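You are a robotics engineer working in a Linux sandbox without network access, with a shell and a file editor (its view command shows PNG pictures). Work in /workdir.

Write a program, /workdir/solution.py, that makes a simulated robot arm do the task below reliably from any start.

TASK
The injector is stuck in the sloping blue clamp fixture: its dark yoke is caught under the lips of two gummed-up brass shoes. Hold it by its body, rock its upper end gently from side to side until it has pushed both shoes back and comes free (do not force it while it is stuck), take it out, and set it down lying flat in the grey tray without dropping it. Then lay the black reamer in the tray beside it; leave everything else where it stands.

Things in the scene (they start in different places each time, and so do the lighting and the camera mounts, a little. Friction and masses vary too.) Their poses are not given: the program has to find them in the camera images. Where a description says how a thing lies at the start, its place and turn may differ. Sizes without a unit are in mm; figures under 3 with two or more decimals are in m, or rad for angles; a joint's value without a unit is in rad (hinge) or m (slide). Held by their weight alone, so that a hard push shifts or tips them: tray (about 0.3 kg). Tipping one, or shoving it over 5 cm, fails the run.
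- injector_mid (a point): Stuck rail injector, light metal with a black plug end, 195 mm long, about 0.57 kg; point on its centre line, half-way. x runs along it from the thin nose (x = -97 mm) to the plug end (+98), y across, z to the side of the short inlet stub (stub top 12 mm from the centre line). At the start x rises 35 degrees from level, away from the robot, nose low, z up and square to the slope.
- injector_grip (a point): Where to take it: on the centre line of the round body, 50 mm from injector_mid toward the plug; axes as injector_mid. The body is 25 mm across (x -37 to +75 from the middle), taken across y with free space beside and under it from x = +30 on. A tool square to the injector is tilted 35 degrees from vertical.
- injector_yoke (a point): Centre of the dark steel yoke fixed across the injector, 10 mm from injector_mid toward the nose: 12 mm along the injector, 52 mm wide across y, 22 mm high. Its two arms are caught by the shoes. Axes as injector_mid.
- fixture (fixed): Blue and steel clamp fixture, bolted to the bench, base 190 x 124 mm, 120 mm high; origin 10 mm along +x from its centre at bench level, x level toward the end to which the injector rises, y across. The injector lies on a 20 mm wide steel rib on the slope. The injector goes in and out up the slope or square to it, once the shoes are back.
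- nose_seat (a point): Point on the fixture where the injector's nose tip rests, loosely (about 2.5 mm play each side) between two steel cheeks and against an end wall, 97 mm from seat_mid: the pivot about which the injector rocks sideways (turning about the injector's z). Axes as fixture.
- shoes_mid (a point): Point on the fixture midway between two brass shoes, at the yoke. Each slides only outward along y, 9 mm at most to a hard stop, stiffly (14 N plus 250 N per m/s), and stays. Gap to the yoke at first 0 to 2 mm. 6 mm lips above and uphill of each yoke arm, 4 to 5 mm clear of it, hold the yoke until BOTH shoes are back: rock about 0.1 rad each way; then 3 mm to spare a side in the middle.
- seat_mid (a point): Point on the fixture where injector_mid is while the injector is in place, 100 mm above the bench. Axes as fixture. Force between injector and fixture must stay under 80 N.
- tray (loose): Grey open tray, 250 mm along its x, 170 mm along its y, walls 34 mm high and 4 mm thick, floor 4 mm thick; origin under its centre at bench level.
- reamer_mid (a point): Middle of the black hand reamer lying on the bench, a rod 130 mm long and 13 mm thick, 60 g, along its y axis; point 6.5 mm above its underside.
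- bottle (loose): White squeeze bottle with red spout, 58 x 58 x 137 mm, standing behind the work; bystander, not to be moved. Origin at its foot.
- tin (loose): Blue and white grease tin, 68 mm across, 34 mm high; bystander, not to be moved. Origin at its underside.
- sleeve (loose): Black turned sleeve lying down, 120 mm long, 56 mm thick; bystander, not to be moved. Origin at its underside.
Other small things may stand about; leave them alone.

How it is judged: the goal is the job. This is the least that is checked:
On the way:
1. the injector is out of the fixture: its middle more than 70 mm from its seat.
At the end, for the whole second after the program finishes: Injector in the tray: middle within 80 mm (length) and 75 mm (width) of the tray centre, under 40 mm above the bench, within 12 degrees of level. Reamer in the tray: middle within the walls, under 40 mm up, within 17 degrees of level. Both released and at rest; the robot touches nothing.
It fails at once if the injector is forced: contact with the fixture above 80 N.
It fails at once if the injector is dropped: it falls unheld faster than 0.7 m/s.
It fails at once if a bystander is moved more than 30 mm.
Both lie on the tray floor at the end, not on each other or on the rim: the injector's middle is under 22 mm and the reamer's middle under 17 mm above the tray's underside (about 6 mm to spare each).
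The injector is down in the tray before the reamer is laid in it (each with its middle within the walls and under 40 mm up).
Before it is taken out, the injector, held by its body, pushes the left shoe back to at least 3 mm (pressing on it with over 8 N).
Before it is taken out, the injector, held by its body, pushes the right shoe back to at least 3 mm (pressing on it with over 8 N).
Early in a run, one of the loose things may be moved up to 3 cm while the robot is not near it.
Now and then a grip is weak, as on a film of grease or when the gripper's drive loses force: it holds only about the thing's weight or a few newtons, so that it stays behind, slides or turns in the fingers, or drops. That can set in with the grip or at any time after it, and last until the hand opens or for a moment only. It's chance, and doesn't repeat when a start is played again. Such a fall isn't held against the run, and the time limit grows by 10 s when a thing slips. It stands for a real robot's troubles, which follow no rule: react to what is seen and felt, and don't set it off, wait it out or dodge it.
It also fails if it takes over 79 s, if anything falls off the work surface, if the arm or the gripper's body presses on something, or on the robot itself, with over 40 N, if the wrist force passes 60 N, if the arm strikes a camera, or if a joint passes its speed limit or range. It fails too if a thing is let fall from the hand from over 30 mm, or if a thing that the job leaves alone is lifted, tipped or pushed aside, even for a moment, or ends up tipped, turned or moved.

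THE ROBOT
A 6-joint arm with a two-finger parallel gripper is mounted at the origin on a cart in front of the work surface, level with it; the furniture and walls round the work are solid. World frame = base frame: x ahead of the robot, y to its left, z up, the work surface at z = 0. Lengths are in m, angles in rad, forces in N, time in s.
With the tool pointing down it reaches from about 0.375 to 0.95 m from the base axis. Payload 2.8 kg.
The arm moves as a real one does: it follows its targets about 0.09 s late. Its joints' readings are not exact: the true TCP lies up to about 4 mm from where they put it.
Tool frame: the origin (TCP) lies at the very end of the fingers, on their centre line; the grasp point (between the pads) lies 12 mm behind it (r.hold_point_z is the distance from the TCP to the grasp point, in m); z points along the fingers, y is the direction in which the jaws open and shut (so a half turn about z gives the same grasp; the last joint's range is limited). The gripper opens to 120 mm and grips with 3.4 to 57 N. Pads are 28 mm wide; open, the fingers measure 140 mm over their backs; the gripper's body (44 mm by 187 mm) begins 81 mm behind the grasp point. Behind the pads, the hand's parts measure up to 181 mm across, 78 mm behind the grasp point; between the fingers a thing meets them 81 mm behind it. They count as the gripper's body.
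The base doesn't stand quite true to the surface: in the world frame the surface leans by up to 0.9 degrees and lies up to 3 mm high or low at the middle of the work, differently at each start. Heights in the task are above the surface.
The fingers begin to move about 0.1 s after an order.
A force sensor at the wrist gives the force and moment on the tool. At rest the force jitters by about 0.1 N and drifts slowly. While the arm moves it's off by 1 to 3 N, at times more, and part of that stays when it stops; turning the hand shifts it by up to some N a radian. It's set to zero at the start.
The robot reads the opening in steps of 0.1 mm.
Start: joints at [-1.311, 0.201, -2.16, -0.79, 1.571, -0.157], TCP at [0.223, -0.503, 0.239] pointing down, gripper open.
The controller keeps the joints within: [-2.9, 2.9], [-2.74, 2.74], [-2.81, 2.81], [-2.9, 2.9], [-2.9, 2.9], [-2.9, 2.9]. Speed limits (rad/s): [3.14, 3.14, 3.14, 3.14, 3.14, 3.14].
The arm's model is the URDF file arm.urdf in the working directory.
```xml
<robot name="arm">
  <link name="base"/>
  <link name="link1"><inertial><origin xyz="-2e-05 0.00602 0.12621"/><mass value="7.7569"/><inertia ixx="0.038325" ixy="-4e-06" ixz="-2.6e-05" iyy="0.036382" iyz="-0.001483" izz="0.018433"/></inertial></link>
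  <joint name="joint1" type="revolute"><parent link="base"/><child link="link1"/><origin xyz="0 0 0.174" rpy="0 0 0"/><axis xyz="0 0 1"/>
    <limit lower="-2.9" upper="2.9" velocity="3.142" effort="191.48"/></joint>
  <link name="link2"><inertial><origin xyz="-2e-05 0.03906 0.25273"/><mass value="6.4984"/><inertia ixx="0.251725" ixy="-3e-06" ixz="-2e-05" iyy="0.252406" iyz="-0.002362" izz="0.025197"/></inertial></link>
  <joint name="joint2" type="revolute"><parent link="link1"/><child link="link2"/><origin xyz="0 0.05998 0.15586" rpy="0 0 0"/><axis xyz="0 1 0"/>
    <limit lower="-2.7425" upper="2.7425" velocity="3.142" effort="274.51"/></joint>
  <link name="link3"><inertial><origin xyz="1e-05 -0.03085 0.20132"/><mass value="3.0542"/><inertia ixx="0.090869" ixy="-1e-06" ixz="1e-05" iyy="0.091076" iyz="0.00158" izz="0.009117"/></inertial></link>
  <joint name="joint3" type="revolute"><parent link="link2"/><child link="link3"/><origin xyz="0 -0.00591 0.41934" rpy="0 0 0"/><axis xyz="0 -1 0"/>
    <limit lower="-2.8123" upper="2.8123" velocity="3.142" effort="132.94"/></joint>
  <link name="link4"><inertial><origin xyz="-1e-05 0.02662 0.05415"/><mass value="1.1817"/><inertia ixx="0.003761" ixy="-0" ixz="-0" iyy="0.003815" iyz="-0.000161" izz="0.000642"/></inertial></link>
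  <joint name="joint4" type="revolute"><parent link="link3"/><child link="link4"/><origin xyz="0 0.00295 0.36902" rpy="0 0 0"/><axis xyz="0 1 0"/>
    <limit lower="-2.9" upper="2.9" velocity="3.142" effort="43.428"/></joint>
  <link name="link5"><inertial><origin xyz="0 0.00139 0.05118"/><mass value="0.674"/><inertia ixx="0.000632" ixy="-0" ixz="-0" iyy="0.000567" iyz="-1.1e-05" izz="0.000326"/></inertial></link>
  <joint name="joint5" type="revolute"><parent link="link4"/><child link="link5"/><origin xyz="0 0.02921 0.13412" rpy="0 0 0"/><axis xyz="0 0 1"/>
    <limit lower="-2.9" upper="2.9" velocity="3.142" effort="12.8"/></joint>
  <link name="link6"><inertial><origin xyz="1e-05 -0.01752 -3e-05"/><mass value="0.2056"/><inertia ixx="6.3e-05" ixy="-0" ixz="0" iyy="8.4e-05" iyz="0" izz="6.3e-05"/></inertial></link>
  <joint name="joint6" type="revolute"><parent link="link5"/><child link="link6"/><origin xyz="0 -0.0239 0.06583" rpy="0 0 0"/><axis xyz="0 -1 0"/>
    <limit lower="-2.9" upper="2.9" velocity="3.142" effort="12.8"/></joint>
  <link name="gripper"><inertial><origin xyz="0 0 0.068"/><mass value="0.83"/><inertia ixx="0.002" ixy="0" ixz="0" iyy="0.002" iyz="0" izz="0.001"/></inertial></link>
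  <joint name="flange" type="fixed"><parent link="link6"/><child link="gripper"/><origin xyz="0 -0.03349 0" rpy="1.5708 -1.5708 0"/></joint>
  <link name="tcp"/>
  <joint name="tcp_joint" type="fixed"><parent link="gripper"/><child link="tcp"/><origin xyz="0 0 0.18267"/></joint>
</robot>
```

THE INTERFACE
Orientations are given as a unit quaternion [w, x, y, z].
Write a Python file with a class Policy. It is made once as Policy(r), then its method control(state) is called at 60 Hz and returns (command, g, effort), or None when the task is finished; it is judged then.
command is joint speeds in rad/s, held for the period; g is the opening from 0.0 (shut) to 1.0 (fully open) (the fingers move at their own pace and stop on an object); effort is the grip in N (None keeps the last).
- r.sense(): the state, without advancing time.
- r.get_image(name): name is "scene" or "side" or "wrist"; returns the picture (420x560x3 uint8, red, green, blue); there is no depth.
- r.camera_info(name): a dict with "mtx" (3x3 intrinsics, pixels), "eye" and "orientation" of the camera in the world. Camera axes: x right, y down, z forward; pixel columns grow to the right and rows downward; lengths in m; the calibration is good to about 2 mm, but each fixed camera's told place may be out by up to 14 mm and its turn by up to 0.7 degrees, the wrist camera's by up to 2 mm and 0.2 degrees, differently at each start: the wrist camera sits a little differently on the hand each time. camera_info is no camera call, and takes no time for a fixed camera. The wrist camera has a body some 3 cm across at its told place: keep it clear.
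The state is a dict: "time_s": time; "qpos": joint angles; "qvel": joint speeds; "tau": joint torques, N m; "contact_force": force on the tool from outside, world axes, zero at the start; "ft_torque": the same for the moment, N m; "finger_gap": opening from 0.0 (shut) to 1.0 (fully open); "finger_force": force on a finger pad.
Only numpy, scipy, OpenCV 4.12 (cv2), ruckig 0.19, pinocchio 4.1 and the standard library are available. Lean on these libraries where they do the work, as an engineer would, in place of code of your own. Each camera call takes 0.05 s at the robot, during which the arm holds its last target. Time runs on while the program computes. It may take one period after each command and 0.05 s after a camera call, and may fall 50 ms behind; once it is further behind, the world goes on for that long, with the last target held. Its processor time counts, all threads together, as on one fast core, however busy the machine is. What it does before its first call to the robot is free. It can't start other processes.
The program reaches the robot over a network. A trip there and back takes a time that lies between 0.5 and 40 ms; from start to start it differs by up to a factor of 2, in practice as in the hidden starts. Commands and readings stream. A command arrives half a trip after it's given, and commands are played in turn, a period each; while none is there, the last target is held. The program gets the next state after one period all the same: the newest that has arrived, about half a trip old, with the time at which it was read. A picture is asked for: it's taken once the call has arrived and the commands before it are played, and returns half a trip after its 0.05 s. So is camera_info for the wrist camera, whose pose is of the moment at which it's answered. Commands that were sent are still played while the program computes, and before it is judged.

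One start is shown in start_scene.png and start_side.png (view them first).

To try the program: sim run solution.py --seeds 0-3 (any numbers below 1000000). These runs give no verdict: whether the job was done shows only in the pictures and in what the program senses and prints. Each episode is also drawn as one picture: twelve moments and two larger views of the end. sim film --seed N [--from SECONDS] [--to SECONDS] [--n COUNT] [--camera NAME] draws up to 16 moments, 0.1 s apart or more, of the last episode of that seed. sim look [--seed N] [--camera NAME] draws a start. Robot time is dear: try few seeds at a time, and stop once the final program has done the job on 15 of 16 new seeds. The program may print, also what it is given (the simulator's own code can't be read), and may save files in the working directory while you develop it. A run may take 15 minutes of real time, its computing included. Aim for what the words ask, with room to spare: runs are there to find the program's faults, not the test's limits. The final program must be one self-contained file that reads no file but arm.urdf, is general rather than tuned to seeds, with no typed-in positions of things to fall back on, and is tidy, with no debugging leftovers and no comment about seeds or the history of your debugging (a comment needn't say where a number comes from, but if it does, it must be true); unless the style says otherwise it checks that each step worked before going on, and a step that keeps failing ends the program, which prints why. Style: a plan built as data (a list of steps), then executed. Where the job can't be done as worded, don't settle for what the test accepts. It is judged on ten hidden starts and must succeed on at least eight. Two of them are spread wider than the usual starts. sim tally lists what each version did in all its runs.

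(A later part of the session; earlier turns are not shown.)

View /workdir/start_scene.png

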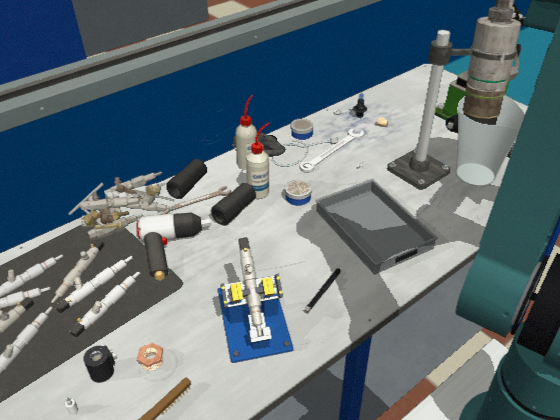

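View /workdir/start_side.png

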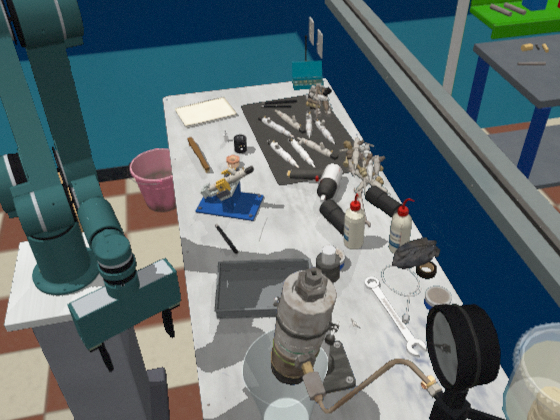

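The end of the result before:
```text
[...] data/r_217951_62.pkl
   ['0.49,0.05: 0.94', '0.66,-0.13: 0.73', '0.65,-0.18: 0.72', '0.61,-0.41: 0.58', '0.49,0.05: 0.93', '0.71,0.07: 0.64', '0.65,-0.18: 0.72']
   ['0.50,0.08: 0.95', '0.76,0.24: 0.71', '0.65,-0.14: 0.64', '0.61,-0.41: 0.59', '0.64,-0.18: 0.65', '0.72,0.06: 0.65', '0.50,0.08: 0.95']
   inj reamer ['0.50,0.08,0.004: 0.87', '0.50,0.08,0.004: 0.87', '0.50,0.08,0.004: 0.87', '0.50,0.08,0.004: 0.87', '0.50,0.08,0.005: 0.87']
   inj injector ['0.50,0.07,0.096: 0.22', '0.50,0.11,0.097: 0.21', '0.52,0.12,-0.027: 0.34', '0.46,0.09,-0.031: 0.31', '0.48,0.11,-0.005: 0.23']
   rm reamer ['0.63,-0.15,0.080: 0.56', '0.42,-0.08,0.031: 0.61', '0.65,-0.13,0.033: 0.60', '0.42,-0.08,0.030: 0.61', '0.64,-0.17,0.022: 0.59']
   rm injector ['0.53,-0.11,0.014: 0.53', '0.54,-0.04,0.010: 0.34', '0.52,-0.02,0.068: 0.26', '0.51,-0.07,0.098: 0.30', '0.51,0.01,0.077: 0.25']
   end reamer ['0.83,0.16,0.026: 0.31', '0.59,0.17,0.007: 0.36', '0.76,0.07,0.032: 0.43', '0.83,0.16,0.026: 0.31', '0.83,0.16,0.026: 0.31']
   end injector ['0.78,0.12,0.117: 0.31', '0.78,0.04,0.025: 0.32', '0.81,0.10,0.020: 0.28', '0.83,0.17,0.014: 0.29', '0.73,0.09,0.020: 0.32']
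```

```bash
cd /workdir; PYTHONPATH=dev python3 - <<'E'
from ed import *
between("        self.feature = {","    def project",'''        bench = np.percentile(grey[::4, ::4], 75)
        self.feature = {"light": np.log(grey + 0.2 * bench) + blank, "not blue": (red - blue) / bench + blank}

''')
rep('edges("light", 0.8, parts, mirrored','edges("light", 0.9, parts, mirrored')
rep('edges("light", 0.7, parts)','edges("light", 0.5, parts)')
rep('edges("light", 0.3, parts)','edges("light", 0.22, parts)')
rep('edges("light", 0.4, [','edges("light", 0.3, [')
save()
E
python3 dev/l.py data/r_*
```

```text
data/r_217303_14.pkl
   ['0.52,0.09: 0.69', '0.52,0.09: 0.69', '0.61,-0.41: 0.40', '0.43,0.17: 0.41', '0.62,0.28: 0.46', '0.51,0.08: 0.68', '0.44,0.34: 0.37']
   ['0.52,0.08: 0.84', '0.52,0.08: 0.84', '0.52,0.09: 0.80', '0.62,0.28: 0.44', '0.44,0.17: 0.42', '0.57,0.16: 0.40', '0.48,0.16: 0.34']
   inj reamer ['0.51,0.12,0.105: 0.30', '0.59,0.24,0.089: 0.32', '0.56,0.14,0.022: 0.22', '0.52,0.15,0.165: 0.18', '0.49,0.31,0.009: 0.20']
   inj injector ['0.50,0.26,0.018: 0.51', '0.55,0.14,0.015: 0.37', '0.55,0.14,0.015: 0.37', '0.36,0.24,0.057: 0.32', '0.44,0.35,0.004: 0.21']
   rm reamer ['0.51,0.08,0.003: 0.60', '0.51,0.08,0.003: 0.60', '0.50,0.09,0.096: 0.35', '0.50,0.09,0.096: 0.35', '0.51,0.08,0.003: 0.60']
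   rm injector ['0.55,0.14,0.000: 0.35', '0.48,0.08,-0.002: 0.27', '0.54,0.09,0.002: 0.26', '0.47,0.08,0.059: 0.23', '0.65,0.08,0.069: 0.25']
   end reamer ['0.49,0.19,0.008: 0.59', '0.49,0.19,0.008: 0.59', '0.48,0.19,0.009: 0.58', '0.48,0.19,0.009: 0.58', '0.58,0.21,0.104: 0.32']
   end injector ['0.50,0.26,0.019: 0.53', '0.48,0.26,0.022: 0.37', '0.53,0.29,0.010: 0.29', '0.52,0.17,0.018: 0.28', '0.50,0.18,0.123: 0.25']
data/r_217753_59.pkl
   ['0.53,0.02: 0.82', '0.61,-0.41: 0.55', '0.45,-0.32: 0.54', '0.53,0.02: 0.82', '0.58,-0.31: 0.54', '0.63,-0.20: 0.54', '0.53,0.02: 0.82']
   ['0.53,0.02: 0.83', '0.61,-0.41: 0.54', '0.52,0.01: 0.81', '0.53,0.02: 0.83', '0.63,-0.20: 0.51', '0.58,-0.31: 0.48', '0.56,0.03: 0.51']
   inj reamer ['0.60,-0.20,0.092: 0.40', '0.55,-0.26,0.110: 0.27', '0.55,-0.27,0.096: 0.26', '0.58,-0.31,0.008: 0.33', '0.60,-0.20,0.092: 0.40']
   inj injector ['0.52,-0.20,0.015: 0.53', '0.50,-0.20,0.016: 0.37', '0.58,-0.27,0.103: 0.22', '0.52,-0.18,0.092: 0.32', '0.55,-0.33,0.078: 0.26']
   rm reamer ['0.54,0.03,0.006: 0.78', '0.54,0.03,0.006: 0.78', '0.54,0.03,0.006: 0.78', '0.55,0.02,0.085: 0.38', '0.55,0.02,0.070: 0.40']
   rm injector ['0.53,0.09,0.012: 0.30', '0.50,0.07,0.005: 0.34', '0.54,0.10,0.084: 0.30', '0.56,0.05,0.003: 0.28', '0.44,0.04,0.091: 0.22']
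   end reamer ['0.51,-0.26,0.005: 0.72', '0.50,-0.24,0.088: 0.41', '0.60,-0.21,0.089: 0.38', '0.58,-0.31,0.010: 0.26', '0.53,-0.27,0.122: 0.38']
   end injector ['0.52,-0.20,0.016: 0.52', '0.52,-0.26,0.105: 0.33', '0.56,-0.25,0.008: 0.30', '0.59,-0.17,0.063: 0.26', '0.39,-0.29,0.003: 0.28']
data/r_217754_23.pkl
   ['0.43,0.05: 0.70', '0.63,0.23: 0.61', '0.63,0.28: 0.57', '0.45,0.14: 0.50', '0.43,0.05: 0.70', '0.57,0.32: 0.49', '0.58,0.15: 0.51']
   ['0.43,0.05: 0.67', '0.63,0.22: 0.55', '0.63,0.27: 0.52', '0.61,-0.42: 0.46', '0.58,0.14: 0.48', '0.45,0.13: 0.48', '0.43,0.05: 0.67']
   inj reamer ['0.60,0.27,0.081: 0.46', '0.61,0.28,0.036: 0.46', '0.60,0.27,0.080: 0.47', '0.55,0.20,0.093: 0.25', '0.61,0.23,0.042: 0.42']
   inj injector ['0.50,0.27,0.020: 0.58', '0.47,0.16,0.107: 0.15', '0.46,0.10,0.012: 0.34', '0.50,0.16,0.022: 0.31', '0.50,0.15,0.006: 0.28']
   rm reamer ['0.43,0.04,0.010: 0.65', '0.43,0.04,0.010: 0.65', '0.43,0.04,0.010: 0.65', '0.38,0.21,0.031: 0.28', '0.43,0.04,0.010: 0.65']
   rm injector ['0.44,0.07,0.082: 0.28', '0.43,0.15,0.011: 0.29', '0.39,0.04,0.008: 0.29', '0.42,0.00,0.007: 0.24', '0.41,0.06,0.092: 0.20']
   end reamer ['0.60,0.25,0.084: 0.50', '0.50,0.20,0.011: 0.61', '0.50,0.20,0.011: 0.61', '0.55,0.29,0.092: 0.28', '0.62,0.23,0.035: 0.44']
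   end injector ['0.50,0.27,0.018: 0.58', '0.53,0.29,0.100: 0.29', '0.47,0.28,0.119: 0.27', '0.55,0.18,0.006: 0.35', '0.53,0.17,0.094: 0.27']
data/r_217936_45.pkl
   ['0.61,-0.42: 0.54', '0.43,-0.02: 0.64', '0.40,0.21: 0.49', '0.44,-0.02: 0.64', '0.53,0.23: 0.42', '0.43,-0.02: 0.64', '0.44,0.21: 0.38']
   ['0.43,-0.02: 0.69', '0.43,-0.02: 0.68', '0.61,-0.42: 0.45', '0.43,-0.02: 0.68', '0.41,0.23: 0.38', '0.39,0.22: 0.38', '0.44,-0.02: 0.58']
   inj reamer ['0.55,0.17,0.122: 0.30', '0.49,0.21,0.122: 0.23', '0.55,0.09,0.017: 0.29', '0.55,0.09,0.017: 0.29', '0.52,0.25,0.014: 0.24']
   inj injector ['0.46,0.18,0.019: 0.52', '0.56,0.19,0.024: 0.33', '0.52,0.11,0.086: 0.27', '0.52,0.11,0.086: 0.27', '0.51,0.25,0.020: 0.26']
   rm reamer ['0.44,-0.02,0.008: 0.60', '0.44,-0.02,0.009: 0.60', '0.44,-0.02,0.008: 0.60', '0.44,-0.01,0.082: 0.31', '0.44,-0.03,0.077: 0.34']
   rm injector ['0.39,-0.03,-0.001: 0.33', '0.35,0.03,0.017: 0.28', '0.42,-0.05,0.074: 0.24', '0.42,-0.05,0.076: 0.23', '0.40,0.05,0.086: 0.18']
   end reamer ['0.48,0.12,0.009: 0.60', '0.48,0.12,0.009: 0.60', '0.48,0.12,0.009: 0.60', '0.48,0.12,0.009: 0.60', '0.40,0.19,0.093: 0.22']
   end injector ['0.46,0.18,0.016: 0.51', '0.50,0.11,0.036: 0.29', '0.43,0.18,0.014: 0.27', '0.47,0.12,0.122: 0.31', '0.41,0.05,0.103: 0.20']
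data/r_217951_62.pkl
   ['0.49,0.05: 0.80', '0.66,-0.13: 0.56', '0.65,-0.18: 0.55', '0.48,0.05: 0.79', '0.49,0.05: 0.79', '0.61,-0.41: 0.43', '0.66,-0.13: 0.55']
   ['0.50,0.08: 0.80', '0.65,-0.14: 0.49', '0.50,0.07: 0.80', '0.76,0.24: 0.47', '0.61,-0.41: 0.44', '0.64,-0.18: 0.48', '0.50,0.08: 0.80']
   inj reamer ['0.50,0.08,0.005: 0.71', '0.50,0.08,0.005: 0.71', '0.50,0.08,0.005: 0.71', '0.50,0.08,0.005: 0.71', '0.50,0.08,0.005: 0.71']
   inj injector ['0.50,0.07,0.097: 0.21', '0.52,0.12,-0.028: 0.34', '0.46,0.09,-0.033: 0.29', '0.50,0.11,0.105: 0.21', '0.48,0.11,-0.006: 0.23']
   rm reamer ['0.63,-0.14,0.083: 0.43', '0.63,-0.14,0.085: 0.43', '0.42,-0.08,0.030: 0.44', '0.65,-0.13,0.017: 0.44', '0.42,-0.08,0.030: 0.44']
   rm injector ['0.53,-0.11,0.015: 0.55', '0.54,-0.04,0.009: 0.35', '0.53,-0.02,0.064: 0.26', '0.51,-0.07,0.098: 0.30', '0.51,-0.00,0.089: 0.24']
   end reamer ['0.59,0.17,0.007: 0.26', '0.83,0.16,0.026: 0.21', '0.55,0.07,0.067: 0.29', '0.76,0.07,0.033: 0.30', '0.83,0.16,0.026: 0.21']
   end injector ['0.77,0.11,0.132: 0.30', '0.81,0.10,0.009: 0.28', '0.83,0.17,0.030: 0.29', '0.78,0.04,0.025: 0.32', '0.73,0.09,0.019: 0.30']
```

```bash
cd /workdir; PYTHONPATH=dev python3 - <<'E'
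from ed import *
rep("(0.31, 0.80, -0.42, 0.40)","(0.31, 0.80, -0.39, 0.39)")
rep("int(0.02 / cell)","int(0.03 / cell)")
rep("55.0, 2 * np.pi, 0.30)","55.0, 2 * np.pi, 0.40)")
rep("15.0, np.pi, 0.42)","15.0, np.pi, 0.46)")
rep('''class Bumped(''','''class NotSeen(StepFailed):
    """Repeated searches have not found a thing."""


class Bumped(''')
rep("if failures[step.name] >= MAX_FAILURES:","if failures[step.name] >= MAX_FAILURES or isinstance(failure, NotSeen):")
between("    def search(","    def check(",'''    def search(self, thing, view, area, heights):
        """The likeliest poses of a thing lying about level anywhere in an area, best first."""
        model, yaws = thing.shape(0.005), np.arange(0, thing.turn_range, 0.09)
        guesses = [guess for z in heights for guess in scan(model, view, z + thing.radius, yaws, 8, area)]
        fits = [fit(thing.shape, [view], guess, (0.004, 0.004, 0, 0.05, 0), (0.004,), first=200)
                for guess in guesses if self.could_rest(guess)]
        return [pose for pose, _ in sorted(fits, key=lambda result: -result[1])]

    def could_rest(self, pose):
        """Whether there is anything for a thing in this pose to lie on."""
        over_fixture = np.all(np.abs(to_local(self.fixture, pose[:3])[:2]) < (0.11, 0.09))
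        return -0.012 < pose[2] - self.tray[2] < (0.16 if over_fixture else 0.05)

    def identify(self, thing, views, expected):
        """A thing's pose in space from two views, or None if nothing there looks like it."""
        reaches = (0.004, 0.003, 0.002)
        other = self.seat() if thing is INJECTOR else expected * [1, 1, 1, 1, -1, 1] + [0, 0, 0, np.pi, 0, 0]
        near, near_match = best_fit(thing.shape, views, (expected, other), (0.006, 0.006, 0.007, 0.05, 0.06), reaches)
        if near_match > 1.15 * thing.good_match and self.could_rest(near):
            return near
        area = np.repeat(expected[:2], 2) + (-0.14, 0.14, -0.14, 0.14)
        fits = [fit(thing.shape, views, guess, (0.008, 0.008, 0.018, 0.08, 0.22), (0.005,) + reaches, first=2000)
                for guess in self.search(thing, views[0], area, (0.0, 0.08))[:4] + [near]]
        if np.linalg.norm(near[:3] - expected[:3]) < 0.015:
            fits.append((near, near_match + 0.08))    # a thing where it was expected needs less proof
        fits = [(pose, quality) for pose, quality in fits if quality > thing.good_match and self.could_rest(pose)]
        return max(fits, key=lambda result: result[1])[0] if fits else None

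    def locate(self, thing):
        """Look closely where a thing was last, then at the likeliest places on the whole bench."""
        places = [self.poses[thing.name]]
        for attempt in range(3):
            if attempt == 1:
                places = self.search(thing, (yield from self.overview()), SEARCH_AREA, (0.0, 0.08))
            if not places:
                break
            place = places.pop(0)
            views = yield from self.look_twice(place, 0.365 + 0.6 * place[2])
            found = self.identify(thing, views, place)
            if found is not None:
                self.poses[thing.name] = found
                self.bottles += bottles_in(views[-1])
                return views
        raise NotSeen(f"the {thing.name} is not to be seen")

''')
between("        self.poses[REAMER.name] = self.search","        self.bottles = bottles_in((","""        rods = [pose for pose in self.search(REAMER, view, SEARCH_AREA, (0.0,))
                if np.any(np.abs(to_local(self.tray, pose[:3])[:2]) > TRAY_HALF + 0.008)]
        self.arm.resync()
        if fixture_match < 0.3 or tray_match < 0.3 or not rods:
            raise StepFailed("the fixture, the tray or the reamer is not to be seen")
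        self.poses[REAMER.name] = rods[0]
""")
save()
t=open('dev/tail.py').read()
t=t.replace("r[0][:4]); return r","[x[:4] for x in r[:1]]); return r")
open('dev/tail.py','w').write(t)
E
. dev/mk.sh; mk A "[('carry injector',2.4,.3,'drop'),('carry reamer',1.5,.3,'drop')]"; mk B "[('carry injector',0.2,.3,'drop')]"; mk C "[('rock',3,99,'drive'),('lay injector',0.7,.5,'grease')]"
sim run dev/fA.py --seeds 2 > A.txt & sim run dev/fB.py --seeds 11 > B.txt &  sim run dev/fC.py --seeds 20 > C.txt; wait; cat A.txt B.txt C.txt
```

```text
seed 2: stopped at 22.30 s: the program stopped with an error, or used up its computing time (22.3 s, 0.53 s of it while the program computed)
  peaks (forces smoothed over 0.04 s; joint_speed as a share of its limit): {'wrist_N': 20.2, 'joint_speed': 0.54}
  printed:
    Traceback (most recent call last):
      File "/workdir/dev/fA.py", line 1038, in control
        return super().control(st)
               ~~~~~~~~~~~~~~~^^^^
      File "/workdir/dev/fA.py", line 1016, in control
        if o is not None: o=s.inject(st,o)
                            ~~~~~~~~^^^^^^
      File "/workdir/dev/fA.py", line 1046, in inject
        elif s.F[3]=='drop': return o[0],s.arm.held_gap/.12+.04,o[2]
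                                         ^^^^^^^^^^^^^^
    AttributeError: 'Arm' object has no attribute 'held_gap'
      0.0 survey
         best plate_edges [ 0.4965  0.1881  0.007  -0.2462  0.    ] 0.65
         best tray_edges [ 0.5251 -0.1371  0.     -0.2281  0.    ] 0.73
         search [array([0.4856, 0.0521, 0.0065, 2.3298])]
      3.4 measure_fixture
         fit plate_edges [ 0.4973  0.1872  0.0043 -0.2585  0.    ] 0.58
         fit injector_edges [ 0.4996  0.1861  0.1021 -0.2643  0.6109] 0.62
      6.1 grip injector
      9.2 rock
      17.6 take_out
         overhang 0.0355 weight 5.72
      19.9 carry injector
         overhang 0.0423 weight 5.72
      >>> fault ('carry injector', 2.4, 0.3, 'drop') 22.3
seed 2 drawn, picture: /workdir/pics/film_10_2.png
1 run
seed 11: stopped at 19.77 s: the program stopped with an error, or used up its computing time (19.77 s, 0.64 s of it while the program computed)
  peaks (forces smoothed over 0.04 s; joint_speed as a share of its limit): {'wrist_N': 18.04, 'joint_speed': 0.55}
  printed:
    Traceback (most recent call last):
      File "/workdir/dev/fB.py", line 1038, in control
        return super().control(st)
               ~~~~~~~~~~~~~~~^^^^
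      File "/workdir/dev/fB.py", line 1016, in control
        if o is not None: o=s.inject(st,o)
                            ~~~~~~~~^^^^^^
      File "/workdir/dev/fB.py", line 1046, in inject
        elif s.F[3]=='drop': return o[0],s.arm.held_gap/.12+.04,o[2]
                                         ^^^^^^^^^^^^^^
    AttributeError: 'Arm' object has no attribute 'held_gap'
      0.0 survey
         best plate_edges [ 0.4734  0.1757  0.007  -0.472   0.    ] 0.64
         best tray_edges [ 0.5723 -0.2455  0.     -0.1806  0.    ] 0.65
         search [array([0.5501, 0.0035, 0.0065, 0.7869])]
      3.6 measure_fixture
         fit plate_edges [ 0.4738  0.1777 -0.0011 -0.4812  0.    ] 0.61
         fit injector_edges [ 0.4761  0.179   0.0926 -0.4818  0.6109] 0.60
      6.3 grip injector
      9.2 rock
      17.3 take_out
         overhang 0.0403 weight 5.65
      19.6 carry injector
      >>> fault ('carry injector', 0.2, 0.3, 'drop') 19.775
seed 11 drawn, picture: /workdir/pics/film_9_11.png
1 run
seed 20: ran (56.59 s, 2.24 s of it while the program computed)
  peaks (forces smoothed over 0.04 s; joint_speed as a share of its limit): {'wrist_N': 17.43, 'joint_speed': 0.55}
  printed:
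      0.0 survey
         best plate_edges [ 0.5293 -0.1918  0.007  -0.1053  0.    ] 0.74
         best tray_edges [0.5344 0.1687 0.     0.2615 0.    ] 0.43
         search [array([ 0.4494, -0.0367,  0.0065, -0.1618])]
      3.6 measure_fixture
         fit plate_edges [ 0.5293 -0.1915  0.0069 -0.1029  0.    ] 0.57
         fit injector_edges [ 0.531  -0.1922  0.1027 -0.0987  0.6109] 0.61
      6.2 grip injector
      9.3 rock
      >>> fault ('rock', 3, 99, 'drive') 12.3
    13.6 s, rock the injector free: the grip gave way
      13.6 check injector
      13.6 locate injector
         best injector_edges [ 0.5309 -0.1918  0.0989 -0.0738  0.5768] 0.56
    16.3 s, check the injector: the injector is not in the tray
      16.3 grip injector
      19.4 rock
      28.9 take_out
         overhang 0.0427 weight 5.80
      31.1 carry injector
         overhang 0.0452 weight 5.80
         overhang 0.0432 weight 5.80
         best tray_edges [ 0.5354  0.1557 -0.0001  0.2413  0.    ] 0.36
      35.3 lay injector
      >>> fault ('lay injector', 0.7, 0.5, 'grease') 36.0
    36.0 s, lay the injector down: the injector swung in the fingers
      36.0 carry injector
         overhang 0.0022 weight 5.80
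    36.5 s, carry the injector to the tray: the injector slipped out of the fingers
      36.5 check injector
      36.5 locate injector
         best injector_edges [0.5214 0.1831 0.0067 0.3641 0.0232] 0.29
         search [array([0.5181, 0.183 , 0.0125, 3.3669])]
         fit injector_edges [0.52   0.1843 0.0153 3.3631 0.0289] 0.57
         fit injector_edges [ 0.5296  0.1871  0.0119  0.2986 -0.2223] 0.29
         fit injector_edges [0.52   0.1843 0.0152 3.3629 0.0301] 0.57
         fit injector_edges [ 0.4285  0.1278  0.022   0.8711 -0.1616] 0.27
         fit injector_edges [0.5214 0.1831 0.0065 0.3639 0.0238] 0.29
         best tray_edges [0.5308 0.1576 0.0058 0.2086 0.    ] 0.47
      38.5 locate reamer
         best reamer_edges [ 0.4453 -0.0372  0.0069 -0.1489 -0.0148] 0.50
         search [array([ 0.4368, -0.0345,  0.0065,  2.9781])]
         fit reamer_edges [ 0.4353 -0.0357  0.0074  2.9869 -0.0031] 0.49
         fit reamer_edges [ 0.4453 -0.0372  0.0069 -0.1497 -0.0111] 0.50
         fit reamer_edges [ 0.4453 -0.0372  0.0067 -0.1482 -0.0172] 0.50
         fit reamer_edges [ 0.4354 -0.0357  0.0073  2.9872 -0.0047] 0.49
         fit reamer_edges [ 0.4453 -0.0372  0.0068 -0.1483 -0.0156] 0.50
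      41.2 grip reamer
      46.0 carry reamer
      48.2 lay reamer
      52.0 check reamer
      52.0 locate reamer
         best reamer_edges [ 0.5479  0.1212  0.0096  0.2096 -0.0173] 0.40
         search [array([0.5378, 0.1213, 0.0065, 0.209 ])]
         fit reamer_edges [ 0.5381  0.1192  0.0085  0.2106 -0.0142] 0.41
         fit reamer_edges [ 0.538   0.1192  0.0087  0.2099 -0.0075] 0.41
         fit reamer_edges [0.5473 0.1212 0.0103 0.214  0.023 ] 0.40
         fit reamer_edges [ 0.5935  0.2129  0.0129  0.0884 -0.0661] 0.16
         fit reamer_edges [0.5474 0.1212 0.0104 0.2137 0.0222] 0.40
         best tray_edges [0.5301 0.157  0.0067 0.2024 0.    ] 0.52
    Done: the injector and the reamer lie in the tray.
    data/r_218236_34.pkl max q [1.3115 0.948  2.5909 2.2648 1.8772 0.5694]
    rock: shoe -26 3 nose 10 sum 36 yoke 14.7 -0.0 end 0.4
    reamer in tray [ 0.0103 -0.0387  0.0028] 0.01 -0.02
    injector in tray [-0.0044  0.0288  0.0085] -3.12 0.03
seed 20 drawn, picture: /workdir/pics/film_11_20.png
1 run
```

```bash
cd /workdir; sed -i 's/s.arm.held_gap/s.held_gap/' dev/inj.py; cat > dev/n.py <<'E'
import sys,pickle,numpy as np,cv2
D=pickle.load(open(sys.argv[1],'rb'));I=[cv2.convertScaleAbs(a[0],alpha=1.4) for a in D['shots']]
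if len(sys.argv)>2: I=[I[int(k)] for k in sys.argv[2:]]
while len(I)%3: I.append(I[0]*0)
cv2.imwrite('n.png',np.vstack([np.hstack(I[i:i+3]) for i in range(0,len(I),3)])[...,::-1])
E
python3 dev/n.py data/r_218236_34.pkl 0 4 6 7 9 12; python3 dev/plot.py data/r_218236_34.pkl 8 38;  python3 dev/h.py data/r_218236_34.pkl | head -34
```

View /workdir/n.png

View /workdir/m.png

```text
9.00 cmd 0.000 act 0.000 pos [ 50.76   0.69 -11.05] yoke y 0.7 nose 0.6 F [ 0.52 -0.37 -0.57] Mp [ 0.12  0.12 -0.06] shoe -0.7 24.303797468354425
9.15 cmd 0.000 act 0.000 pos [ 50.76   0.7  -11.05] yoke y 0.7 nose 0.6 F [ 0.41 -0.37 -0.64] Mp [ 0.11  0.12 -0.05] shoe -0.6 24.303797468354425
9.30 cmd 0.003 act 0.000 pos [ 50.76   0.68 -11.05] yoke y 0.6 nose 0.6 F [ 0.67 -0.17 -0.58] Mp [ 0.07  0.16 -0.04] shoe -0.4 24.303797468354425
9.45 cmd 0.015 act 0.004 pos [ 50.78   1.02 -11.05] yoke y 0.8 nose 0.4 F [-0.07 -1.09  0.82] Mp [ 0.05 -0.03 -0.18] shoe -2.1 24.303797468354425
9.60 cmd 0.027 act 0.018 pos [ 50.85   2.47 -11.1 ] yoke y 1.4 nose -0.1 F [-3.   -1.83  2.71] Mp [ 0.05 -0.17 -0.22] shoe -2.5 24.303797468354425
9.75 cmd 0.039 act 0.031 pos [ 50.99   3.68 -11.05] yoke y 1.8 nose -0.9 F [-1.28 -4.14 -1.7 ] Mp [ 0.01  0.36 -0.43] shoe -4.9 24.303797468354425
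9.90 cmd 0.051 act 0.042 pos [ 50.73   4.27 -10.77] yoke y 1.8 nose -1.8 F [ 0.5  -8.24 -6.12] Mp [-0.13  0.71 -1.17] shoe -13.5 24.303797468354425
10.05 cmd 0.057 act 0.049 pos [ 50.72   5.11 -10.59] yoke y 2.2 nose -2.1 F [ 0.04 -8.93 -6.69] Mp [-0.18  0.73 -1.5 ] shoe -17.2 24.303797468354425
10.20 cmd 0.063 act 0.056 pos [ 50.71   6.19 -10.45] yoke y 2.9 nose -2.0 F [-0.68 -9.51 -7.35] Mp [-0.18  0.77 -1.49] shoe -17.1 24.303797468354425
10.35 cmd 0.070 act 0.063 pos [ 50.67   7.3  -10.41] yoke y 3.6 nose -1.9 F [ -0.08 -10.48  -6.05] Mp [-0.12  0.66 -1.54] shoe -17.7 24.303797468354425
10.50 cmd 0.077 act 0.071 pos [ 50.6    8.47 -10.39] yoke y 4.3 nose -1.8 F [ -0.03 -11.    -6.08] Mp [-0.15  0.67 -1.55] shoe -17.8 24.303797468354425
10.65 cmd 0.085 act 0.079 pos [ 50.54   9.69 -10.35] yoke y 5.1 nose -1.8 F [ -0.14 -11.2   -5.97] Mp [-0.21  0.64 -1.52] shoe -17.4 24.303797468354425
10.80 cmd 0.094 act 0.087 pos [ 50.45  10.98 -10.33] yoke y 5.9 nose -1.7 F [ -0.22 -11.69  -5.64] Mp [-0.21  0.6  -1.53] shoe -17.5 24.303797468354425
10.95 cmd 0.102 act 0.096 pos [ 50.37  12.31 -10.29] yoke y 6.7 nose -1.6 F [ -0.13 -12.08  -5.79] Mp [-0.22  0.63 -1.53] shoe -17.6 24.303797468354425
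11.10 cmd 0.111 act 0.105 pos [ 50.29  13.69 -10.23] yoke y 7.5 nose -1.6 F [ -0.44 -12.82  -5.6 ] Mp [-0.16  0.56 -1.58] shoe -18.2 24.303797468354425
11.25 cmd 0.118 act 0.114 pos [ 50.15  15.04 -10.23] yoke y 8.4 nose -1.5 F [ -0.09 -12.55  -5.16] Mp [-0.27  0.56 -1.48] shoe -17.0 24.303797468354425
11.40 cmd 0.123 act 0.120 pos [ 50.07  15.98 -10.22] yoke y 8.9 nose -1.5 F [  0.02 -13.09  -5.47] Mp [-0.2   0.65 -1.53] shoe -17.6 24.303797468354425
11.55 cmd 0.129 act 0.126 pos [ 49.98  16.89 -10.19] yoke y 9.5 nose -1.4 F [  0.01 -13.23  -5.44] Mp [-0.2   0.64 -1.51] shoe -17.3 24.303797468354425
11.70 cmd 0.136 act 0.132 pos [ 49.88  17.83 -10.18] yoke y 10.1 nose -1.4 F [  0.14 -13.2   -5.61] Mp [-0.26  0.69 -1.5 ] shoe -17.2 24.303797468354425
11.85 cmd 0.142 act 0.138 pos [ 49.8   18.57 -10.14] yoke y 10.5 nose -1.5 F [  0.07 -13.78  -5.79] Mp [-0.32  0.64 -1.66] shoe -19.1 24.303797468354425
12.00 cmd 0.145 act 0.141 pos [ 49.78  18.7  -10.07] yoke y 10.4 nose -1.8 F [  0.64 -15.45  -6.09] Mp [-0.31  0.62 -2.14] shoe -24.6 24.303797468354425
12.15 cmd 0.123 act 0.142 pos [ 49.79  18.73 -10.03] yoke y 10.4 nose -1.8 F [  0.71 -16.11  -6.51] Mp [-0.33  0.64 -2.29] shoe -26.3 24.303797468354425
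12.30 cmd 0.097 act 0.128 pos [49.7  18.2  -9.98] yoke y 10.7 nose -0.4 F [  0.35 -17.1   -6.7 ] Mp [-0.41  0.75 -1.41] shoe -16.2 24.303797468354425
12.45 cmd 0.094 act 0.107 pos [ 49.91  20.43 -10.15] yoke y 14.1 nose 4.8 F [-0.45 -8.44 -3.71] Mp [-0.09  0.55 -1.18] shoe -13.5 28.652898067954695
12.60 cmd 0.077 act 0.099 pos [ 49.98  20.2  -10.2 ] yoke y 14.3 nose 5.7 F [ 2.05 -7.   -3.54] Mp [-0.17  0.47 -0.98] shoe -11.3 28.269153897401726
12.75 cmd 0.050 act 0.080 pos [ 49.99  18.73 -10.32] yoke y 13.9 nose 6.9 F [ 6.55 -4.   -3.72] Mp [-0.08  0.35 -0.57] shoe -6.5 25.966688874083943
12.90 cmd 0.022 act 0.052 pos [ 49.64  16.07 -10.77] yoke y 12.9 nose 8.4 F [6.33 1.21 1.95] Mp [ 0.15 -0.4   0.14] shoe 1.6 26.22251832111925
13.05 cmd 0.004 act 0.022 pos [ 49.77   7.88 -10.81] yoke y 6.5 nose 4.5 F [6.01 0.61 0.5 ] Mp [ 0.02 -0.18  0.12] shoe 1.3 25.582944703530977
13.20 cmd 0.000 act 0.006 pos [ 49.71   2.53 -10.76] yoke y 2.2 nose 1.7 F [ 5.59 -0.99 -2.35] Mp [ 0.11  0.18 -0.08] shoe -0.9 25.07128580946036
13.35 cmd 0.000 act 0.002 pos [ 49.38   1.46 -10.77] yoke y 1.3 nose 1.2 F [ 2.24  0.52 -0.03] Mp [0.02 0.18 0.08] shoe 1.0 25.71085942704863
13.50 cmd 0.000 act 0.000 pos [ 48.25   1.14 -11.18] yoke y 1.1 nose 1.1 F [ 0.53 -0.54 -0.58] Mp [ 0.08  0.16 -0.07] shoe -0.8 59.352431712191866
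```

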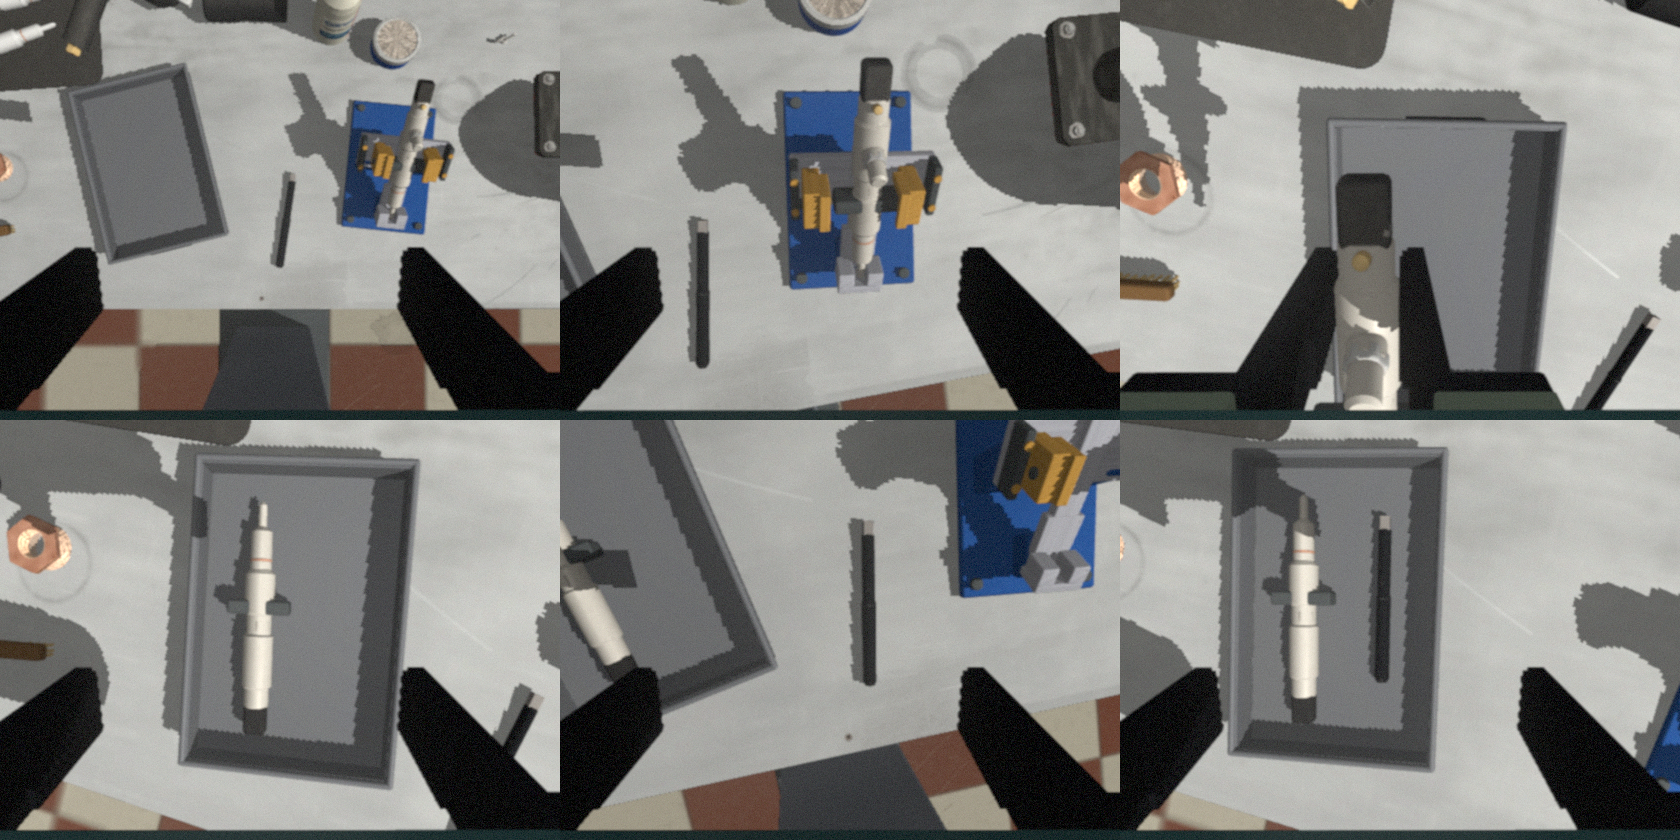

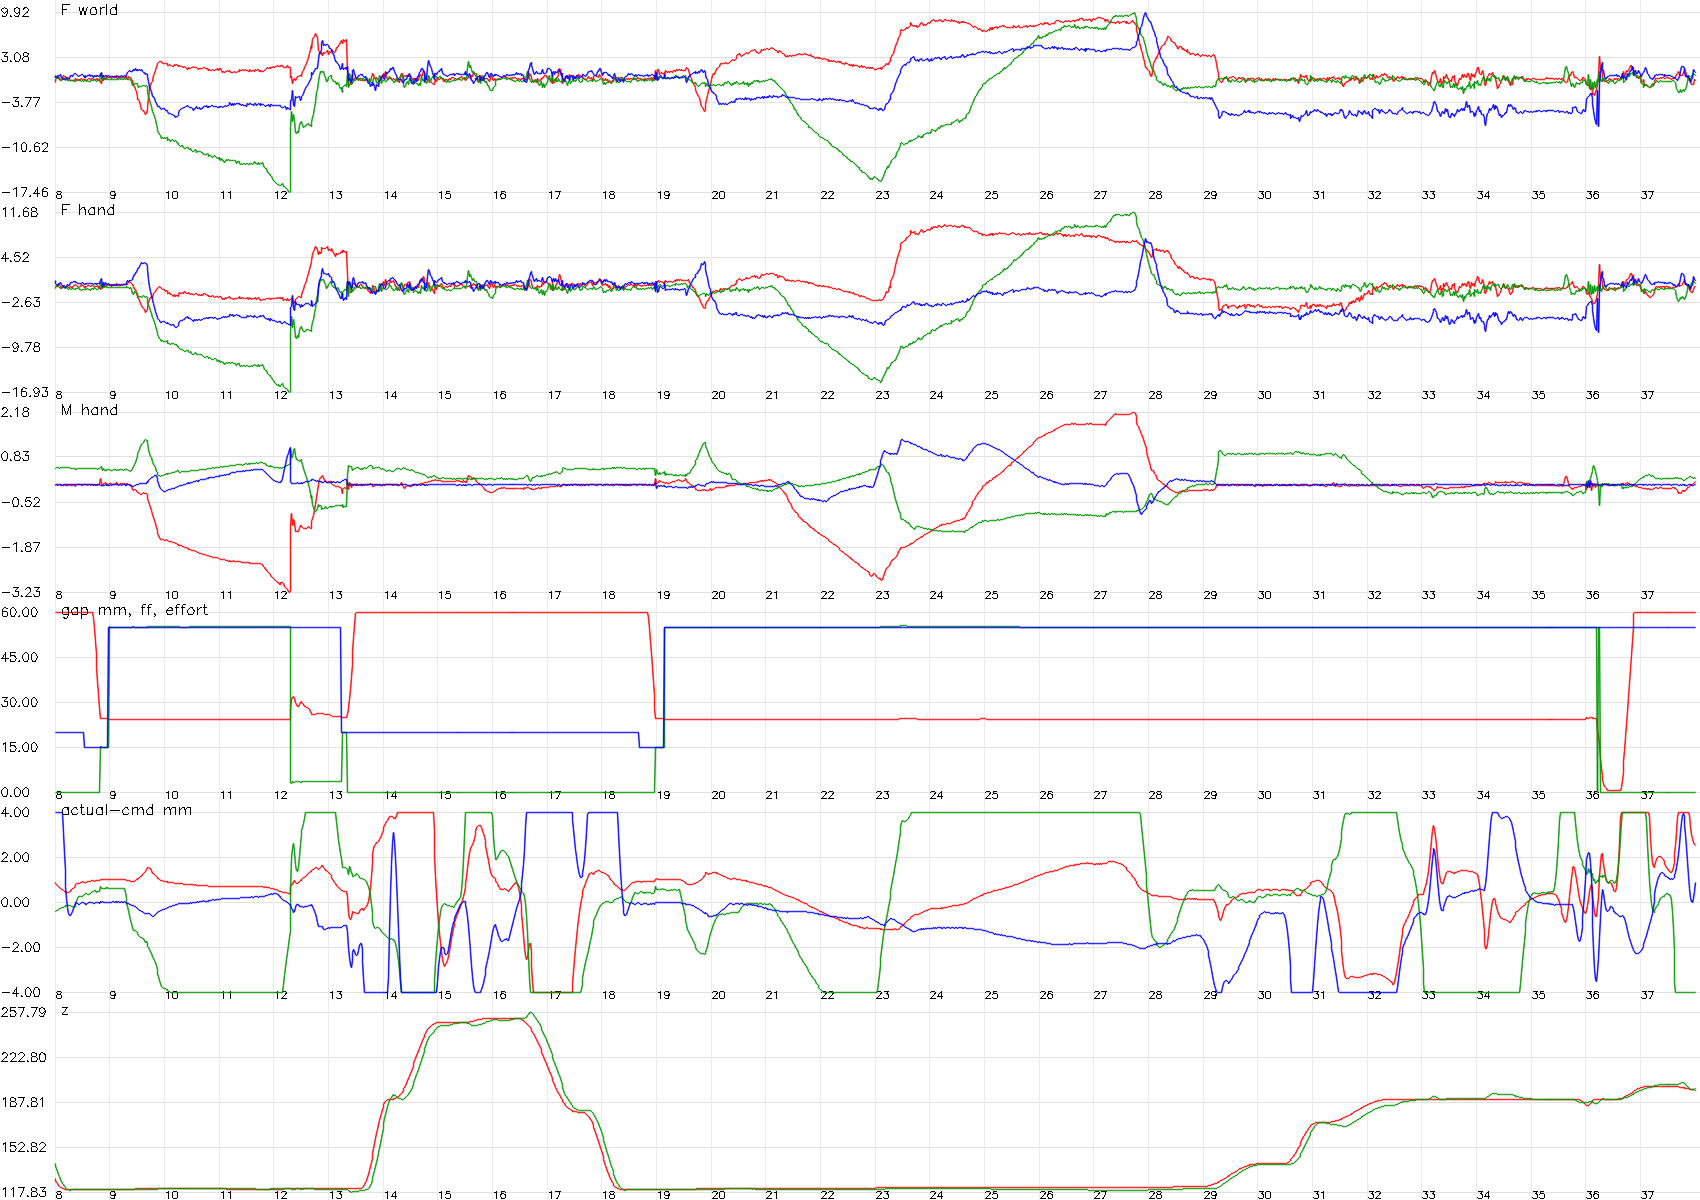

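```bash
cd /workdir; sed -i "s/i=\[n for t,n in mk\].index('rock')/i=[k for k,(t,n) in enumerate(mk) if n=='rock'][-1]/; s/mk\[i+2\]\[0\]/mk[i+1][0]+1/; s/\[::9\]/[::14]/; s/\.18267/.216/; s/,r\[19\]\*1e3)$/,'nose %.1f'%((F@R)[1]-Mp[2]\/.087))/" dev/h.py; python3 dev/h.py data/r_218236_34.pkl
```

```text
19.16 cmd 0.000 act 0.000 pos [ 50.76   0.64 -11.08] yoke y 0.6 nose 0.6 F [ 0.46  0.63 -0.36] Mp [-0.04  0.06  0.04] shoe 0.5 nose 0.1
19.39 cmd 0.000 act 0.000 pos [ 50.77   0.63 -11.08] yoke y 0.6 nose 0.6 F [ 0.82  0.84 -1.24] Mp [-0.03  0.12  0.06] shoe 0.7 nose 0.2
19.62 cmd 0.016 act 0.006 pos [ 50.77   0.99 -11.08] yoke y 0.6 nose 0.1 F [ 0.32  0.13 -0.32] Mp [ 0.01  0.02 -0.06] shoe -0.7 nose 0.8
19.86 cmd 0.035 act 0.026 pos [ 50.81   2.95 -11.18] yoke y 1.4 nose -0.9 F [-3.46 -0.77  2.73] Mp [-0.01 -0.36 -0.11] shoe -1.2 nose 0.5
20.09 cmd 0.054 act 0.046 pos [ 50.66   7.3  -11.04] yoke y 4.5 nose 0.5 F [-0.6  -0.46 -3.8 ] Mp [-0.04  0.44  0.02] shoe 0.2 nose -0.7
20.32 cmd 0.072 act 0.065 pos [ 50.55  10.26 -10.5 ] yoke y 6.3 nose 0.7 F [-0.45  0.14 -5.1 ] Mp [-0.12  0.5   0.08] shoe 1.0 nose -0.8
20.56 cmd 0.090 act 0.084 pos [ 50.33  13.02 -10.42] yoke y 8.0 nose 0.7 F [ 0.85  0.08 -5.21] Mp [-0.05  0.48  0.03] shoe 0.4 nose -0.3
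20.79 cmd 0.102 act 0.097 pos [ 50.16  14.96 -10.38] yoke y 9.1 nose 0.7 F [ 1.72  0.51 -5.77] Mp [-0.1   0.6   0.03] shoe 0.4 nose 0.1
21.02 cmd 0.114 act 0.109 pos [ 49.97  16.67 -10.42] yoke y 10.1 nose 0.7 F [ 1.92  0.55 -5.64] Mp [-0.04  0.55  0.02] shoe 0.2 nose 0.4
21.26 cmd 0.126 act 0.121 pos [ 49.78  17.8  -10.4 ] yoke y 10.5 nose 0.0 F [ 1.75 -0.31 -5.41] Mp [-0.1   0.59 -0.05] shoe -0.6 nose 0.3
21.49 cmd 0.138 act 0.132 pos [ 49.63  18.49 -10.34] yoke y 10.6 nose -0.9 F [ 1.32 -3.23 -5.21] Mp [-0.12  0.48 -0.5 ] shoe -5.8 nose 2.5
21.73 cmd 0.142 act 0.137 pos [ 49.59  18.72 -10.26] yoke y 10.6 nose -1.3 F [ 1.5  -5.86 -5.7 ] Mp [-0.    0.46 -1.29] shoe -14.9 nose 9.0
21.96 cmd 0.141 act 0.139 pos [ 49.59  18.79 -10.23] yoke y 10.6 nose -1.4 F [ 1.29 -7.76 -5.6 ] Mp [ 0.06  0.4  -1.61] shoe -18.5 nose 10.7
22.19 cmd 0.138 act 0.138 pos [ 49.59  18.78 -10.2 ] yoke y 10.6 nose -1.4 F [ 1.01 -9.2  -5.18] Mp [ 0.09  0.31 -1.75] shoe -20.2 nose 11.0
22.43 cmd 0.137 act 0.137 pos [ 49.57  18.75 -10.2 ] yoke y 10.7 nose -1.2 F [  0.72 -10.95  -5.3 ] Mp [ 0.11  0.34 -1.81] shoe -20.8 nose 9.9
22.66 cmd 0.136 act 0.137 pos [ 49.59  18.73 -10.15] yoke y 10.8 nose -1.1 F [  0.41 -12.61  -5.55] Mp [ 0.12  0.38 -1.93] shoe -22.2 nose 9.6
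22.89 cmd 0.138 act 0.137 pos [ 49.58  18.73 -10.1 ] yoke y 10.8 nose -1.1 F [ -0.17 -14.43  -6.22] Mp [ 0.15  0.45 -2.17] shoe -24.9 nose 10.5
23.12 cmd 0.100 act 0.128 pos [ 49.57  18.48 -10.05] yoke y 11.1 nose -0.0 F [ -0.33 -14.89  -6.1 ] Mp [ 0.    0.58 -1.37] shoe -15.7 nose 0.8
23.36 cmd 0.063 act 0.095 pos [50.   16.55 -9.67] yoke y 11.0 nose 2.8 F [  3.6  -11.04  -4.93] Mp [ 0.02  0.46 -0.75] shoe -8.6 nose -2.5
23.59 cmd 0.032 act 0.064 pos [ 50.27  13.66 -10.05] yoke y 9.9 nose 4.4 F [ 8.3  -8.61 -3.6 ] Mp [-0.02  0.52 -0.08] shoe -0.9 nose -7.7
23.82 cmd 0.002 act 0.034 pos [ 50.52   9.38 -10.25] yoke y 7.4 nose 4.5 F [ 8.99 -7.69 -3.64] Mp [ 0.    0.55 -0.09] shoe -1.0 nose -6.7
24.06 cmd -0.028 act 0.002 pos [ 50.64   4.9  -10.29] yoke y 4.8 nose 4.6 F [ 9.22 -6.43 -3.82] Mp [-0.06  0.61 -0.03] shoe -0.3 nose -6.1
24.29 cmd -0.041 act -0.018 pos [ 50.66   1.95 -10.35] yoke y 3.1 nose 4.6 F [ 9.45 -5.68 -3.71] Mp [-0.05  0.61  0.01] shoe 0.2 nose -5.8
24.52 cmd -0.054 act -0.032 pos [ 50.64  -0.2  -10.37] yoke y 1.7 nose 4.5 F [ 9.27 -5.03 -3.33] Mp [-0.09  0.54  0.04] shoe 0.5 nose -5.5
24.76 cmd -0.066 act -0.043 pos [ 50.58  -1.48 -10.47] yoke y 1.1 nose 4.9 F [ 8.87 -2.9  -2.55] Mp [-0.08  0.45  0.6 ] shoe 6.9 nose -9.8
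24.99 cmd -0.068 act -0.047 pos [ 50.6   -1.56 -10.59] yoke y 1.2 nose 5.3 F [ 8.19  0.34 -1.49] Mp [-0.13  0.31  1.31] shoe 15.1 nose -14.7
25.23 cmd -0.067 act -0.050 pos [ 50.59  -2.22 -10.76] yoke y 0.7 nose 5.1 F [ 8.36  1.87 -1.96] Mp [-0.16  0.41  1.4 ] shoe 16.1 nose -14.2
25.46 cmd -0.069 act -0.053 pos [ 50.56  -2.98 -10.87] yoke y 0.1 nose 4.7 F [ 8.34  3.3  -1.51] Mp [-0.14  0.42  1.37] shoe 15.8 nose -12.5
25.69 cmd -0.072 act -0.057 pos [ 50.54  -3.83 -10.96] yoke y -0.5 nose 4.4 F [ 8.43  5.22 -1.2 ] Mp [-0.18  0.43  1.41] shoe 16.2 nose -11.0
25.93 cmd -0.079 act -0.061 pos [ 50.5   -4.74 -11.01] yoke y -1.2 nose 4.1 F [ 8.6   6.9  -0.76] Mp [-0.15  0.44  1.38] shoe 15.9 nose -9.0
26.16 cmd -0.088 act -0.069 pos [ 50.45  -6.06 -11.05] yoke y -2.1 nose 3.9 F [ 8.79  7.87 -1.34] Mp [-0.11  0.52  1.39] shoe 16.0 nose -8.2
26.39 cmd -0.098 act -0.080 pos [ 50.35  -7.74 -11.08] yoke y -3.2 nose 3.8 F [ 8.95  8.61 -1.44] Mp [-0.07  0.53  1.39] shoe 16.0 nose -7.4
26.62 cmd -0.117 act -0.095 pos [ 50.16  -9.99 -11.08] yoke y -4.5 nose 3.8 F [ 8.91  9.09 -1.48] Mp [-0.11  0.48  1.49] shoe 17.1 nose -8.0
26.86 cmd -0.136 act -0.114 pos [ 49.89 -12.74 -11.1 ] yoke y -6.1 nose 3.8 F [ 8.82  9.03 -1.87] Mp [-0.1   0.48  1.49] shoe 17.1 nose -8.1
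27.09 cmd -0.149 act -0.130 pos [ 49.65 -15.17 -11.09] yoke y -7.6 nose 3.7 F [ 9.16  8.84 -2.03] Mp [-0.09  0.52  1.44] shoe 16.5 nose -7.7
27.32 cmd -0.159 act -0.140 pos [ 49.5  -16.37 -11.11] yoke y -8.2 nose 4.0 F [ 8.58 10.18 -1.37] Mp [-0.17  0.34  1.87] shoe 21.5 nose -11.3
27.56 cmd -0.151 act -0.142 pos [ 49.48 -16.43 -11.12] yoke y -8.2 nose 4.2 F [ 8.62 10.78 -1.38] Mp [-0.18  0.37  2.09] shoe 24.1 nose -13.3
27.79 cmd -0.121 act -0.135 pos [ 49.5  -16.28 -11.13] yoke y -8.4 nose 3.4 F [8.3  9.79 0.29] Mp [-0.22  0.15  1.14] shoe 13.1 nose -3.3
28.02 cmd -0.074 act -0.097 pos [ 50.07 -14.03 -11.2 ] yoke y -8.3 nose 0.2 F [5.42 3.31 6.03] Mp [-0.12 -0.64  0.1 ] shoe 1.1 nose 2.2
28.26 cmd -0.028 act -0.047 pos [ 50.55  -7.   -11.12] yoke y -4.2 nose -0.1 F [ 5.62  0.19 -1.27] Mp [ 0.01  0.32 -0.03] shoe -0.4 nose 0.6
28.49 cmd -0.001 act -0.009 pos [ 50.68  -1.13 -10.9 ] yoke y -0.6 nose 0.2 F [ 3.4  -0.85 -4.86] Mp [-0.03  0.56  0.06] shoe 0.6 nose -1.5
28.73 cmd 0.004 act 0.004 pos [ 50.7    1.37 -10.67] yoke y 1.1 nose 0.8 F [ 1.89 -0.67 -4.74] Mp [-0.05  0.52  0.04] shoe 0.5 nose -1.2
28.96 cmd 0.004 act 0.004 pos [ 50.72   1.45 -10.59] yoke y 1.2 nose 0.9 F [ 1.06 -0.66 -5.05] Mp [-0.03  0.48  0.03] shoe 0.3 nose -1.0
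29.19 cmd 0.004 act 0.004 pos [ 50.71   1.43 -10.57] yoke y 1.2 nose 0.8 F [ 0.9  -0.33 -5.62] Mp [-0.08  0.54  0.07] shoe 0.8 nose -1.1
29.43 cmd 0.004 act 0.004 pos [53.6   1.39 -6.06] yoke y 1.1 nose 0.8 F [-3.03  0.73 -4.9 ] Mp [-0.13  0.51  0.12] shoe 1.4 nose -0.7
29.66 cmd 0.004 act 0.004 pos [57.87  1.01 -0.77] yoke y 0.8 nose 0.4 F [-3.37 -0.09 -5.27] Mp [ 0.01  0.53 -0.  ] shoe -0.0 nose -0.1
```

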